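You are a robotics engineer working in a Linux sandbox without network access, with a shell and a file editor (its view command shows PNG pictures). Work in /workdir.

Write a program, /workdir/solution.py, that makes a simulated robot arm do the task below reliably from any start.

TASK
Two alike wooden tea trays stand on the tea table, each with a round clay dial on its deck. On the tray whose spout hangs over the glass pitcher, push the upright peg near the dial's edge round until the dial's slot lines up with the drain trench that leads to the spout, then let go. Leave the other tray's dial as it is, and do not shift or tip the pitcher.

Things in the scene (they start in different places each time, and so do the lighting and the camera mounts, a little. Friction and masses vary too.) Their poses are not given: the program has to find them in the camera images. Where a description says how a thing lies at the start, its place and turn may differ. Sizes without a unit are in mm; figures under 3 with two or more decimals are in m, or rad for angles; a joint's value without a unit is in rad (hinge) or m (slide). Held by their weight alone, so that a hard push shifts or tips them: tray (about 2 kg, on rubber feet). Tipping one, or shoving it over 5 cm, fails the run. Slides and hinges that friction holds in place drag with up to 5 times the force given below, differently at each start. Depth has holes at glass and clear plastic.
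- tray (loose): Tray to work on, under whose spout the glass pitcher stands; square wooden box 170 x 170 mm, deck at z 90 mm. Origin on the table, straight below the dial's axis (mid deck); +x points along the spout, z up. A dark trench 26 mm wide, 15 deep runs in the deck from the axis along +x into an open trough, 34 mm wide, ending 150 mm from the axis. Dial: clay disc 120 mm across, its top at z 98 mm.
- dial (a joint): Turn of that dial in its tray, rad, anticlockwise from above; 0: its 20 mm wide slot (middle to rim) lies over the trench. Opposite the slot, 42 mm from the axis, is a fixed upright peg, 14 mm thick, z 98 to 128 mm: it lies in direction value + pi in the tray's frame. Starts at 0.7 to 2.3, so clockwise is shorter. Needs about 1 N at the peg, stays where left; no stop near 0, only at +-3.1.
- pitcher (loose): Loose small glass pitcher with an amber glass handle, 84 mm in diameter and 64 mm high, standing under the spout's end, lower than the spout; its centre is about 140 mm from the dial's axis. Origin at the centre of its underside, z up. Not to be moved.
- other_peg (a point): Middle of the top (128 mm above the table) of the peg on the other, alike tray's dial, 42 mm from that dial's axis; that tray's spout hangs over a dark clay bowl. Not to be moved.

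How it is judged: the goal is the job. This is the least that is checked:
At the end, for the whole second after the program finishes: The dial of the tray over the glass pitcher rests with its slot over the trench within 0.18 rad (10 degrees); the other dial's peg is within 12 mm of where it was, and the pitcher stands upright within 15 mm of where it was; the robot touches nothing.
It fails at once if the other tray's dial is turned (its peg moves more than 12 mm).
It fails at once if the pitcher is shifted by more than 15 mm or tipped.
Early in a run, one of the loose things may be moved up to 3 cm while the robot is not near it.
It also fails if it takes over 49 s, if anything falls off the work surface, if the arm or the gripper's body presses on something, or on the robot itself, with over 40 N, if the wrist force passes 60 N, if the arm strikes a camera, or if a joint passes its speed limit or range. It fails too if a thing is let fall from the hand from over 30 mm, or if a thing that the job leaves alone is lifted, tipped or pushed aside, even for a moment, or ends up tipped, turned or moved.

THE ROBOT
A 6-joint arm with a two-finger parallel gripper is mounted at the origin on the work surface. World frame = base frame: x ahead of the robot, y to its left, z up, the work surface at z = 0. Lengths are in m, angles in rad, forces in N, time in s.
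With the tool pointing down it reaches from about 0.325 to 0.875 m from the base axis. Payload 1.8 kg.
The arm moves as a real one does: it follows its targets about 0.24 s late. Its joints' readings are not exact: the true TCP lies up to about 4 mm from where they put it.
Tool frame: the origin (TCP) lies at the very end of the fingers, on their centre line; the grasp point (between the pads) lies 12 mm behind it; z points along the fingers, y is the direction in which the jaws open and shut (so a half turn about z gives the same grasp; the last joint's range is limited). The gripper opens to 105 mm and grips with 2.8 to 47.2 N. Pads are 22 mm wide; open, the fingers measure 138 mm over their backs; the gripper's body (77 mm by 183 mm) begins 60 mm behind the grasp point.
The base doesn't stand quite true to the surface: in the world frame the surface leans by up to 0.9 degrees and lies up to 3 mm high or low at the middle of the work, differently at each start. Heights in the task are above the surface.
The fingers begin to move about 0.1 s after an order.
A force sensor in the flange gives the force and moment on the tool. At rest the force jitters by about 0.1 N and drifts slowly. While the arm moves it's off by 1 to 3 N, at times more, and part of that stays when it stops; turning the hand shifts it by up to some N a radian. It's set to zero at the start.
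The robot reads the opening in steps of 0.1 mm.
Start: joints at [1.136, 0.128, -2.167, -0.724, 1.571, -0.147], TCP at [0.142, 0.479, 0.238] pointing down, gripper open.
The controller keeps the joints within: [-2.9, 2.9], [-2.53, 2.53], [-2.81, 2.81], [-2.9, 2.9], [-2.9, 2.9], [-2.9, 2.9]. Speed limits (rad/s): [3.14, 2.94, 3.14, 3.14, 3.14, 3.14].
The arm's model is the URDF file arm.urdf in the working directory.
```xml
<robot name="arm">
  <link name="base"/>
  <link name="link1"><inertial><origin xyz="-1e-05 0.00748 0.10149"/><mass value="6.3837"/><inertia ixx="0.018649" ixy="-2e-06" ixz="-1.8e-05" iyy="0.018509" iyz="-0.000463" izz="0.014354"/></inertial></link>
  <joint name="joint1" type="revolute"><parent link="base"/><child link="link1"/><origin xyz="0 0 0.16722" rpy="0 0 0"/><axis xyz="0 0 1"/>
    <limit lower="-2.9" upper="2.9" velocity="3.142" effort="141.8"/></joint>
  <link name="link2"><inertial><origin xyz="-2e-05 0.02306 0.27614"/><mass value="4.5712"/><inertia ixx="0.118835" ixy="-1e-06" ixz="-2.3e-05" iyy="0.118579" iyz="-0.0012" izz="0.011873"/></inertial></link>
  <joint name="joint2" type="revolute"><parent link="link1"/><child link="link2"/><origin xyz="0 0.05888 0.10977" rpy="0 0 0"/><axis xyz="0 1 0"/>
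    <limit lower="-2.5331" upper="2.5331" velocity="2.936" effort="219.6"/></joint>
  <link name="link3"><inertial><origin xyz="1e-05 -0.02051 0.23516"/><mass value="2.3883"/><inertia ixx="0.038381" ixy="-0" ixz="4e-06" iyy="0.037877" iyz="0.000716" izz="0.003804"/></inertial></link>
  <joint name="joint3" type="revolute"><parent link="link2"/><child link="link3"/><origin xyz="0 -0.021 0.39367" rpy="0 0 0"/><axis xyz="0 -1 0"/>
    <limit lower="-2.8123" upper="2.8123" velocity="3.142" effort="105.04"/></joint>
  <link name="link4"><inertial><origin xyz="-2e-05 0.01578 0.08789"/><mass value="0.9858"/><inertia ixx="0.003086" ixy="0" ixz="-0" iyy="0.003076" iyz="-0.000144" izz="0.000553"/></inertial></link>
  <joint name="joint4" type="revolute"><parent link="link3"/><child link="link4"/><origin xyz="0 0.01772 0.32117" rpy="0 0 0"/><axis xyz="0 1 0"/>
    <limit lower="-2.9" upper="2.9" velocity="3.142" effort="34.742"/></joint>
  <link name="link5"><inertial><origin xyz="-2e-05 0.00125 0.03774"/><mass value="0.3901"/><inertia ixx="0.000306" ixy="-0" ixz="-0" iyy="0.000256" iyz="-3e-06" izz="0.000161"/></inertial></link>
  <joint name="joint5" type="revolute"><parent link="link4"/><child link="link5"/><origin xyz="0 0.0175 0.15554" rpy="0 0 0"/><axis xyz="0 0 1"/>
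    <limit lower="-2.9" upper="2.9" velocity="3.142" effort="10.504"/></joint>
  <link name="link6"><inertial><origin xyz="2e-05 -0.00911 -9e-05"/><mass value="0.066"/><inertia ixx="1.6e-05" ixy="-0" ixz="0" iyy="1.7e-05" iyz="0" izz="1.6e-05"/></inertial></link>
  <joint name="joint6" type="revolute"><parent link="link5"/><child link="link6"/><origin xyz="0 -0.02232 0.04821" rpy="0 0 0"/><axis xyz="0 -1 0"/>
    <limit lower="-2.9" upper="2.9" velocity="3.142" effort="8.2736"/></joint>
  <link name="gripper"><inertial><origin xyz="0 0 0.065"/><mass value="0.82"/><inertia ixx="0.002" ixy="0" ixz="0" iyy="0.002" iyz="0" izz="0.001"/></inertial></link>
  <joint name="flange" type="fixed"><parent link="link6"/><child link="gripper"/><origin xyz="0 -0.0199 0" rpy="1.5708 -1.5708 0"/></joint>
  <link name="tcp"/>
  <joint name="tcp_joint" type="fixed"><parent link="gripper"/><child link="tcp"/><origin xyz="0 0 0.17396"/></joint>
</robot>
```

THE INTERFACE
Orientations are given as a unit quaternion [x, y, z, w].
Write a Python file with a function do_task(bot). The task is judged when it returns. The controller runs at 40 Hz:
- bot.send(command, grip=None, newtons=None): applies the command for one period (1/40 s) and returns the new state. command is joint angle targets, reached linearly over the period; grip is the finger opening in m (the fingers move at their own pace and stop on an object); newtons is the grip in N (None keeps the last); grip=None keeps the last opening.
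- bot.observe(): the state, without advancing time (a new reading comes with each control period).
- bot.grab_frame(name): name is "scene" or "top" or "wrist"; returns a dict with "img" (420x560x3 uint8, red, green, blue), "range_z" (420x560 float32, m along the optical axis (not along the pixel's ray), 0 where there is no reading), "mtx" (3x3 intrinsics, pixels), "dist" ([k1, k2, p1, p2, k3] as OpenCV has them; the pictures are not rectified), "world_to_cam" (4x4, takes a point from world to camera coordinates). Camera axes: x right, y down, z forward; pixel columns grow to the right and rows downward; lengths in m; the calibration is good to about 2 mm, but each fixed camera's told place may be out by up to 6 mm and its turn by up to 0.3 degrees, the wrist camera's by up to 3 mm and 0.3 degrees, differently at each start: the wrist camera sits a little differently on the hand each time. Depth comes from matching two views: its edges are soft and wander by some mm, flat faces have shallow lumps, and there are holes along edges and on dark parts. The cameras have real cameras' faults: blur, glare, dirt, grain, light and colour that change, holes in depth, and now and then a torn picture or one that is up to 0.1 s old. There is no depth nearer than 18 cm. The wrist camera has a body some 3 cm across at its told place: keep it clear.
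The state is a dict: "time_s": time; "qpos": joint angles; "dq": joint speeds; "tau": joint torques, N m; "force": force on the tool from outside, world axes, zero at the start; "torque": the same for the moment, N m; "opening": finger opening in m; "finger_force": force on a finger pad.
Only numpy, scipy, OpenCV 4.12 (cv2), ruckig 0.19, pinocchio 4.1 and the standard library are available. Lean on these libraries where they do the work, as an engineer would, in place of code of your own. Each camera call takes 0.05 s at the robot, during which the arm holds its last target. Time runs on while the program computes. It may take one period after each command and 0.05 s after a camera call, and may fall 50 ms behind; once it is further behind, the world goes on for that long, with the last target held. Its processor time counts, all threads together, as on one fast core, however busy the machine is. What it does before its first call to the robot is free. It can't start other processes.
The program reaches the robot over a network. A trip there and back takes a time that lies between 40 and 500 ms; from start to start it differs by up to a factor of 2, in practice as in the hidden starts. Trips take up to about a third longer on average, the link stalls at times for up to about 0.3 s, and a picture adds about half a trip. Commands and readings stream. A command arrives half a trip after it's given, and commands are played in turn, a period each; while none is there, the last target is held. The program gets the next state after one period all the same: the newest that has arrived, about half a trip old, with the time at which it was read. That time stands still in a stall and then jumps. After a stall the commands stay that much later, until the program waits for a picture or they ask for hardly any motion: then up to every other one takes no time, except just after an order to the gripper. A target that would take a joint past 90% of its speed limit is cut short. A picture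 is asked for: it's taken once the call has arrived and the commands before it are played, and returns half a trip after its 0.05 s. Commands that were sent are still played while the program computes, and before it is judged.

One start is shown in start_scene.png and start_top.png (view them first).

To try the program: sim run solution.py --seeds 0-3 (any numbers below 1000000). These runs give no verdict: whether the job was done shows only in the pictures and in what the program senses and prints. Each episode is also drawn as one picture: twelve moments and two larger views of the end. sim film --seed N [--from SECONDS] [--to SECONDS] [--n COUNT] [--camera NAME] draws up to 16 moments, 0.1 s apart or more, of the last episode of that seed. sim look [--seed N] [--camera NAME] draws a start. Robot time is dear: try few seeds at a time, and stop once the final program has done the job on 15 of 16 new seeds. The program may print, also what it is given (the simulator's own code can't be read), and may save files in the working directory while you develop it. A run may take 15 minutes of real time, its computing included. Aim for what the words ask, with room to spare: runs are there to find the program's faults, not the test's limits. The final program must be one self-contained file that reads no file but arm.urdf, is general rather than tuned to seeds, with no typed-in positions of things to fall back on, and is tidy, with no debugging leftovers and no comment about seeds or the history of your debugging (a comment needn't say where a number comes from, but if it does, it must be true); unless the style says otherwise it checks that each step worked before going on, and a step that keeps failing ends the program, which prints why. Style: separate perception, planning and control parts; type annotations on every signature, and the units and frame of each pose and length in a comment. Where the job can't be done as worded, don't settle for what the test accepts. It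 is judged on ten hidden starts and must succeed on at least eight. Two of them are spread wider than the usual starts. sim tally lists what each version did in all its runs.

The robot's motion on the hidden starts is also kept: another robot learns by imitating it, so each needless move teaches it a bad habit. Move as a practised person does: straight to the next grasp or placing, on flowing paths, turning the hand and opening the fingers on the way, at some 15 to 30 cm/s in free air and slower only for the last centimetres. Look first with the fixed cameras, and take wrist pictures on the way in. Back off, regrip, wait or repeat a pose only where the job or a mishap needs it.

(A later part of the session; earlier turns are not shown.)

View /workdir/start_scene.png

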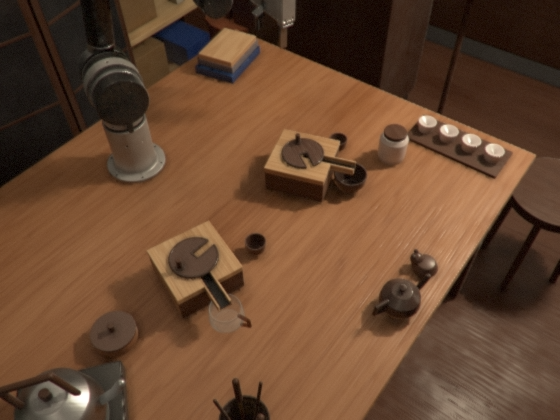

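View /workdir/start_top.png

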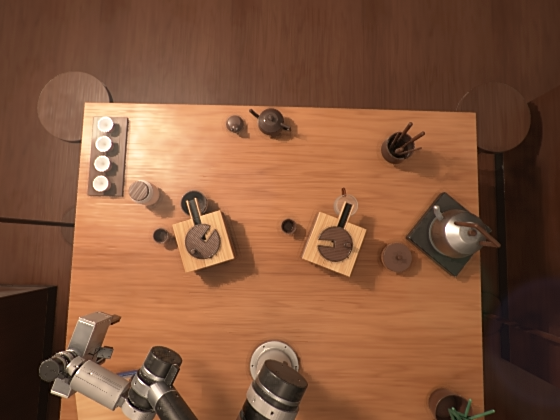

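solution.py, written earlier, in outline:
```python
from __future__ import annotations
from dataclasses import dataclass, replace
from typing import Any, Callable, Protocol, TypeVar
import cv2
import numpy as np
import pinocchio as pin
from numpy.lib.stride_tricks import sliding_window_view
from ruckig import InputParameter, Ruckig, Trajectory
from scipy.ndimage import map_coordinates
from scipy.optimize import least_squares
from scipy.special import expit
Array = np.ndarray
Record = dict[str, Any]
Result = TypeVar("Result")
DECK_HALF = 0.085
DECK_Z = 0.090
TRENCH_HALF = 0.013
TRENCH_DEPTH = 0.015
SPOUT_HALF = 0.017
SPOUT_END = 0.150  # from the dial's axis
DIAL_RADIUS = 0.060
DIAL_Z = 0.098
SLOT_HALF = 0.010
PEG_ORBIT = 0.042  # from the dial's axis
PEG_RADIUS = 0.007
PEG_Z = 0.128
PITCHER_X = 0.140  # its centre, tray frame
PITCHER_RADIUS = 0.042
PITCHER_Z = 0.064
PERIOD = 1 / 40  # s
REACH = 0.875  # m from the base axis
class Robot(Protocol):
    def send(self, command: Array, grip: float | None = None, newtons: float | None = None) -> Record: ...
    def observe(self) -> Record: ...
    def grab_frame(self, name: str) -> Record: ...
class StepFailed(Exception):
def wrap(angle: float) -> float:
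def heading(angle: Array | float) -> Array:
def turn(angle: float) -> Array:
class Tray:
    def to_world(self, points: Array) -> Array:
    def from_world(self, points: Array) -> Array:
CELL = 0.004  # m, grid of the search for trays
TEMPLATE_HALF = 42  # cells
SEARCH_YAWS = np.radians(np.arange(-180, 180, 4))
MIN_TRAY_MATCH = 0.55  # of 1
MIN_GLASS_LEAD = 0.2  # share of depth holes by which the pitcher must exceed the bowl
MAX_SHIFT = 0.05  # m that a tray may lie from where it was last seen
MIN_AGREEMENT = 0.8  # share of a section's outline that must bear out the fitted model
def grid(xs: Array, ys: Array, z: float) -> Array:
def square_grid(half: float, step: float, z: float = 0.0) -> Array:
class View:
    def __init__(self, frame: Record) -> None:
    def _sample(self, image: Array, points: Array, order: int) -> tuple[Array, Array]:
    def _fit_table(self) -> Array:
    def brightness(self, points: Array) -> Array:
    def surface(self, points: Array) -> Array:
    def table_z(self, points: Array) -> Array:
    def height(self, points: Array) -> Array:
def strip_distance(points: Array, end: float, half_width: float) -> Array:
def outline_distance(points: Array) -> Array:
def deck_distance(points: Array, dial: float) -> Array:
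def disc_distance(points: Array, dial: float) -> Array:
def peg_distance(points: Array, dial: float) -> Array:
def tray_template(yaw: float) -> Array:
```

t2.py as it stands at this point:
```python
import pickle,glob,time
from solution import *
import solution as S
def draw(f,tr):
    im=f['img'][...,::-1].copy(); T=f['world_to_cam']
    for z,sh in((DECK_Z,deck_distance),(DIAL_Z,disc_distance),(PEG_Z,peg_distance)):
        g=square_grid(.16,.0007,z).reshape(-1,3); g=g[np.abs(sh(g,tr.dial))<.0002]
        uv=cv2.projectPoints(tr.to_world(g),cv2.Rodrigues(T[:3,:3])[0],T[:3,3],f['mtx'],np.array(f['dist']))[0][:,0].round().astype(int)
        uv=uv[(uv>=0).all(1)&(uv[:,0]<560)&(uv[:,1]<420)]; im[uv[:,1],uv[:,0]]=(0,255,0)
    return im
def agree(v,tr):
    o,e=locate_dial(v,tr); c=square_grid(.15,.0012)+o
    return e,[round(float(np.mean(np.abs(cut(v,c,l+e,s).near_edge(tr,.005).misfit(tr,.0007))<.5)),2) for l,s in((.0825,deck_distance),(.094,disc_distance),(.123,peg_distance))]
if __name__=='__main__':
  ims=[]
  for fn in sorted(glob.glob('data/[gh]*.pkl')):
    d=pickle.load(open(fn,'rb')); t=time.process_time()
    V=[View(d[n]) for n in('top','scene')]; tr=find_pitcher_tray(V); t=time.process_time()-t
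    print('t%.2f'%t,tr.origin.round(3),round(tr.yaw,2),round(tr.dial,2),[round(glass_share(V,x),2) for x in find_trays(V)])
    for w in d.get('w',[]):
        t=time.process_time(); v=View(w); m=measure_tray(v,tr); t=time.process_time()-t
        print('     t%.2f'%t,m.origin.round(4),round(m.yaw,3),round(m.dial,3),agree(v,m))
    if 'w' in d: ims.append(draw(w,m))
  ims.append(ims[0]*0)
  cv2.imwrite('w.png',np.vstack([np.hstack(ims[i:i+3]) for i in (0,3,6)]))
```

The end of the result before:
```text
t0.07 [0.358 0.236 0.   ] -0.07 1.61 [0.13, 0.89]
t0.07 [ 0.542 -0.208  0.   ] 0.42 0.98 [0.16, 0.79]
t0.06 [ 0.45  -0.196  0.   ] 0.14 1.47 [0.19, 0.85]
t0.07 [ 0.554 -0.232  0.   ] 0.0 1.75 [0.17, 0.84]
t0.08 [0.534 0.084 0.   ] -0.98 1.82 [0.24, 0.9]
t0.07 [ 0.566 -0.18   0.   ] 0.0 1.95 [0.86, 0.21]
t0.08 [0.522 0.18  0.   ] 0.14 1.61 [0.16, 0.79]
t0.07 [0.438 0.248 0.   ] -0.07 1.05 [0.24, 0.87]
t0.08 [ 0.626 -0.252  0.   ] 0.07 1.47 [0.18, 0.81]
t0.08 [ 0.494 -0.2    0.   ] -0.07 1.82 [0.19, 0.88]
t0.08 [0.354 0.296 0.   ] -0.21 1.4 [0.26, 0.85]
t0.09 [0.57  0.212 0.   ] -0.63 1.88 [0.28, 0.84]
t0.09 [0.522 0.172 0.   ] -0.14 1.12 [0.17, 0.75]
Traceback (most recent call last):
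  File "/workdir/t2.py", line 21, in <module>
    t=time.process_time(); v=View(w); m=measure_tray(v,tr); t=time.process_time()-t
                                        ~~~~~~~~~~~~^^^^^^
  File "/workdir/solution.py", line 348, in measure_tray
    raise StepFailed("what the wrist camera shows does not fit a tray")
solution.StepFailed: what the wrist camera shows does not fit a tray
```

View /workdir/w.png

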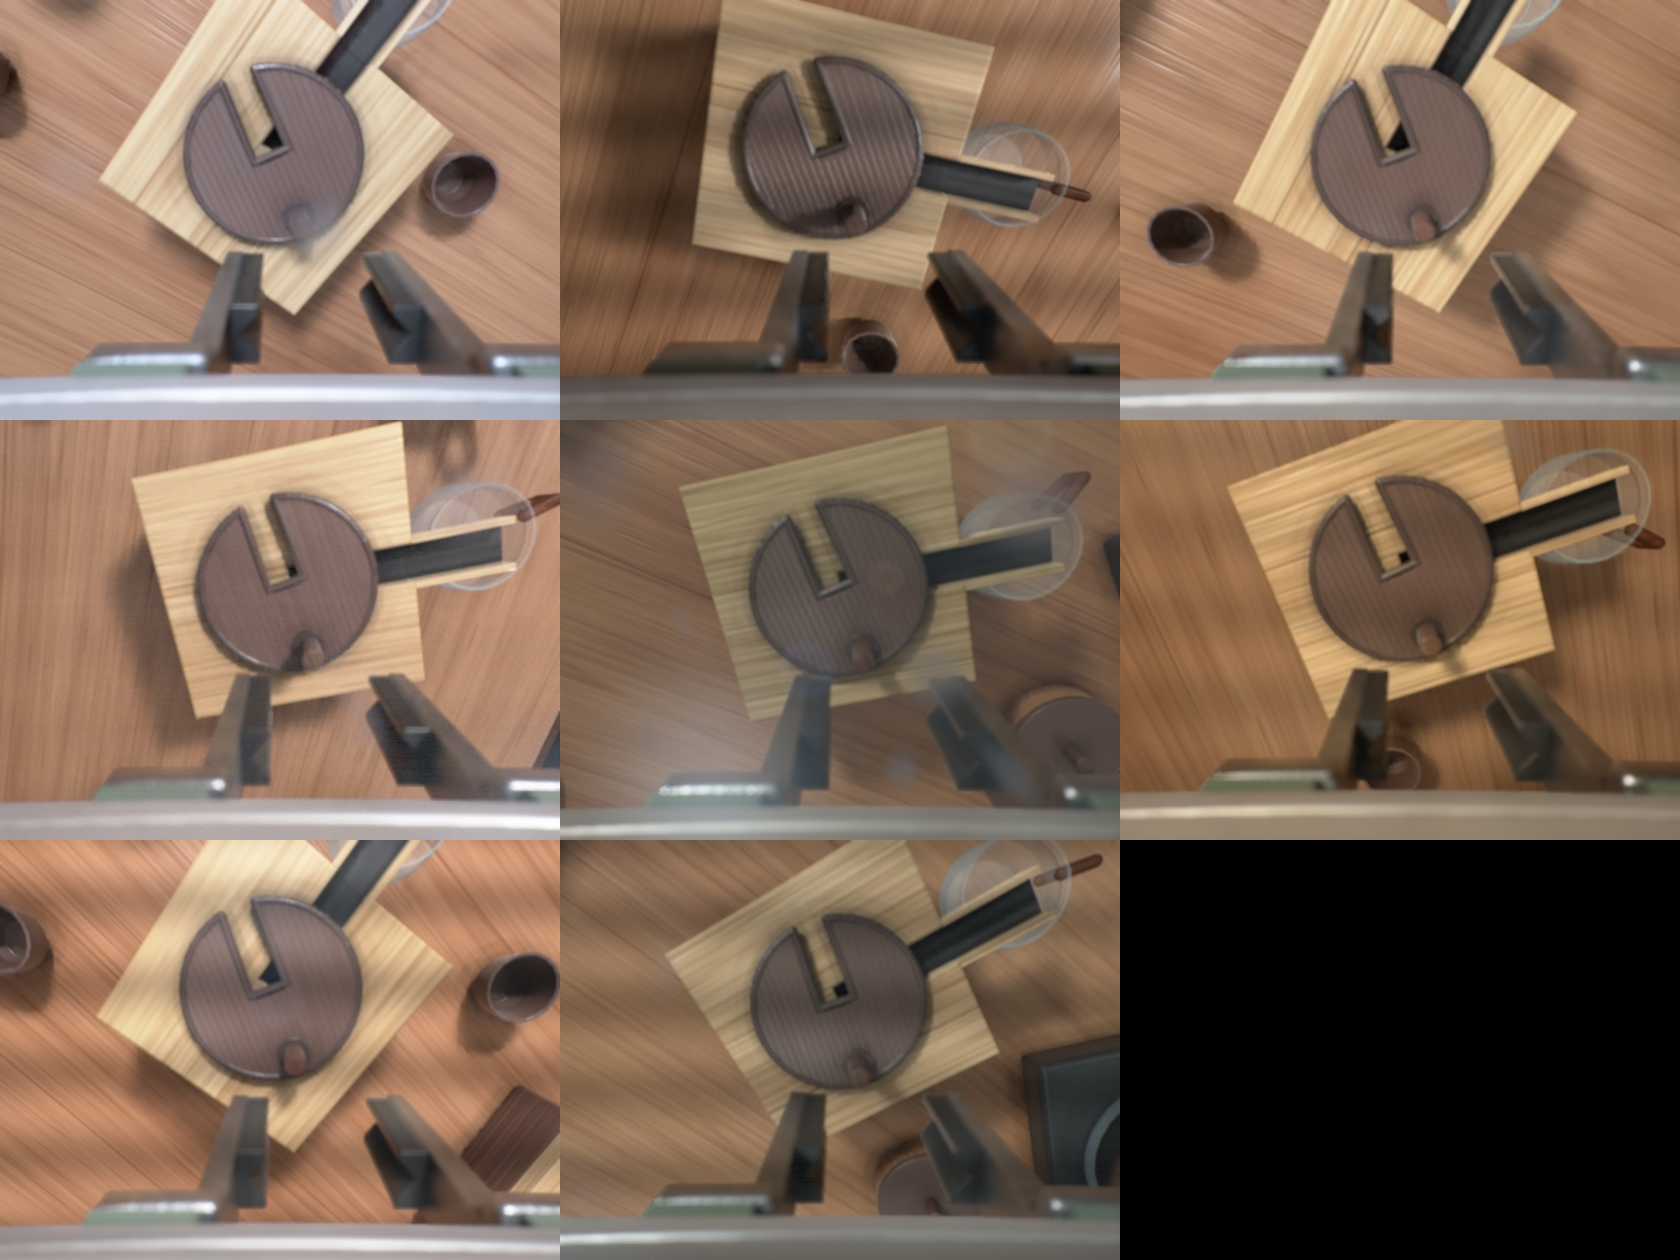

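```bash
cd /workdir; sed -i 's/^import solution as S/import solution as S; S.MIN_AGREEMENT=0/; s/\[gh\]/h/' t2.py; OMP_NUM_THREADS=1 python3 t2.py
```

View /workdir/w.png

```text
t0.06 [0.522 0.172 0.   ] -0.14 1.12 [0.17, 0.75]
     t0.07 [0.5179 0.1803 0.0022] -0.105 1.071 (0.0004999999999999952, [0.76, 0.9, 0.95])
     t0.09 [0.5177 0.1804 0.0021] -0.104 1.063 (0.0004999999999999952, [0.76, 0.9, 0.97])
     t0.09 [0.5179 0.1803 0.0021] -0.104 1.07 (0.0004999999999999952, [0.76, 0.9, 0.96])
t0.07 [0.466 0.124 0.   ] 0.14 2.3 [0.15, 0.7]
     t0.09 [0.4572 0.1264 0.0045] 0.185 2.13 (-0.0005000000000000039, [0.83, 0.91, 0.95])
     t0.09 [0.4572 0.1264 0.0043] 0.182 2.136 (-4.336808689942018e-18, [0.83, 0.93, 0.95])
     t0.09 [0.4572 0.1263 0.0044] 0.185 2.128 (-4.336808689942018e-18, [0.83, 0.93, 0.96])
t0.07 [ 0.634 -0.18   0.   ] -0.07 0.91 [0.86, 0.24]
     t0.09 [ 0.6316 -0.1756  0.0021] -0.082 0.887 (0.0004999999999999952, [0.78, 0.9, 0.98])
     t0.07 [ 0.6315 -0.1756  0.002 ] -0.081 0.882 (0.0004999999999999952, [0.78, 0.91, 0.92])
     t0.07 [ 0.6316 -0.1756  0.002 ] -0.081 0.886 (0.0004999999999999952, [0.78, 0.92, 0.94])
t0.05 [ 0.65  -0.112  0.   ] 0.42 1.75 [0.21, 0.77]
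     t0.08 [ 0.6544 -0.1146  0.0038] 0.43 1.737 (0.0004999999999999952, [0.8, 0.91, 0.97])
     t0.06 [ 0.6542 -0.1145  0.0039] 0.43 1.74 (0.0004999999999999952, [0.79, 0.92, 0.98])
     t0.07 [ 0.6543 -0.1146  0.0038] 0.43 1.739 (0.0004999999999999952, [0.79, 0.92, 0.94])
t0.05 [ 0.35  -0.268  0.   ] -0.91 1.68 [0.16, 0.79]
     t0.07 [ 0.3445 -0.2694  0.0041] -0.946 1.771 (-0.0005000000000000039, [0.83, 0.92, 0.95])
     t0.08 [ 0.3446 -0.2691  0.0041] -0.949 1.772 (-0.0005000000000000039, [0.83, 0.92, 0.96])
     t0.07 [ 0.3446 -0.2692  0.0041] -0.947 1.771 (-0.0005000000000000039, [0.83, 0.92, 0.97])
t0.05 [0.526 0.184 0.   ] 0.07 1.61 [0.2, 0.83]
     t0.07 [0.5292 0.1839 0.0066] 0.067 1.67 (0.0004999999999999952, [0.77, 0.9, 0.9])
     t0.07 [0.5292 0.1839 0.0065] 0.068 1.668 (0.0004999999999999952, [0.77, 0.9, 0.95])
     t0.06 [0.5292 0.1838 0.0064] 0.068 1.665 (0.0004999999999999952, [0.77, 0.9, 0.94])
t0.05 [0.49  0.228 0.   ] 0.14 1.05 [0.22, 0.77]
     t0.07 [0.4859 0.2354 0.0048] 0.174 1.007 (-4.336808689942018e-18, [0.79, 0.91, 0.96])
     t0.08 [0.486  0.2354 0.0049] 0.177 1.007 (-4.336808689942018e-18, [0.78, 0.9, 0.95])
     t0.08 [0.4859 0.2353 0.0049] 0.176 1.004 (-4.336808689942018e-18, [0.79, 0.91, 0.97])
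t0.06 [ 0.41  -0.288  0.   ] -0.42 1.47 [0.21, 0.88]
     t0.07 [ 0.4038 -0.2896 -0.0012] -0.407 1.397 (-4.336808689942018e-18, [0.81, 0.9, 0.95])
     t0.07 [ 0.4037 -0.2896 -0.0013] -0.407 1.394 (-4.336808689942018e-18, [0.8, 0.92, 0.97])
     t0.07 [ 0.4038 -0.2896 -0.0012] -0.406 1.399 (-4.336808689942018e-18, [0.79, 0.92, 0.95])
```

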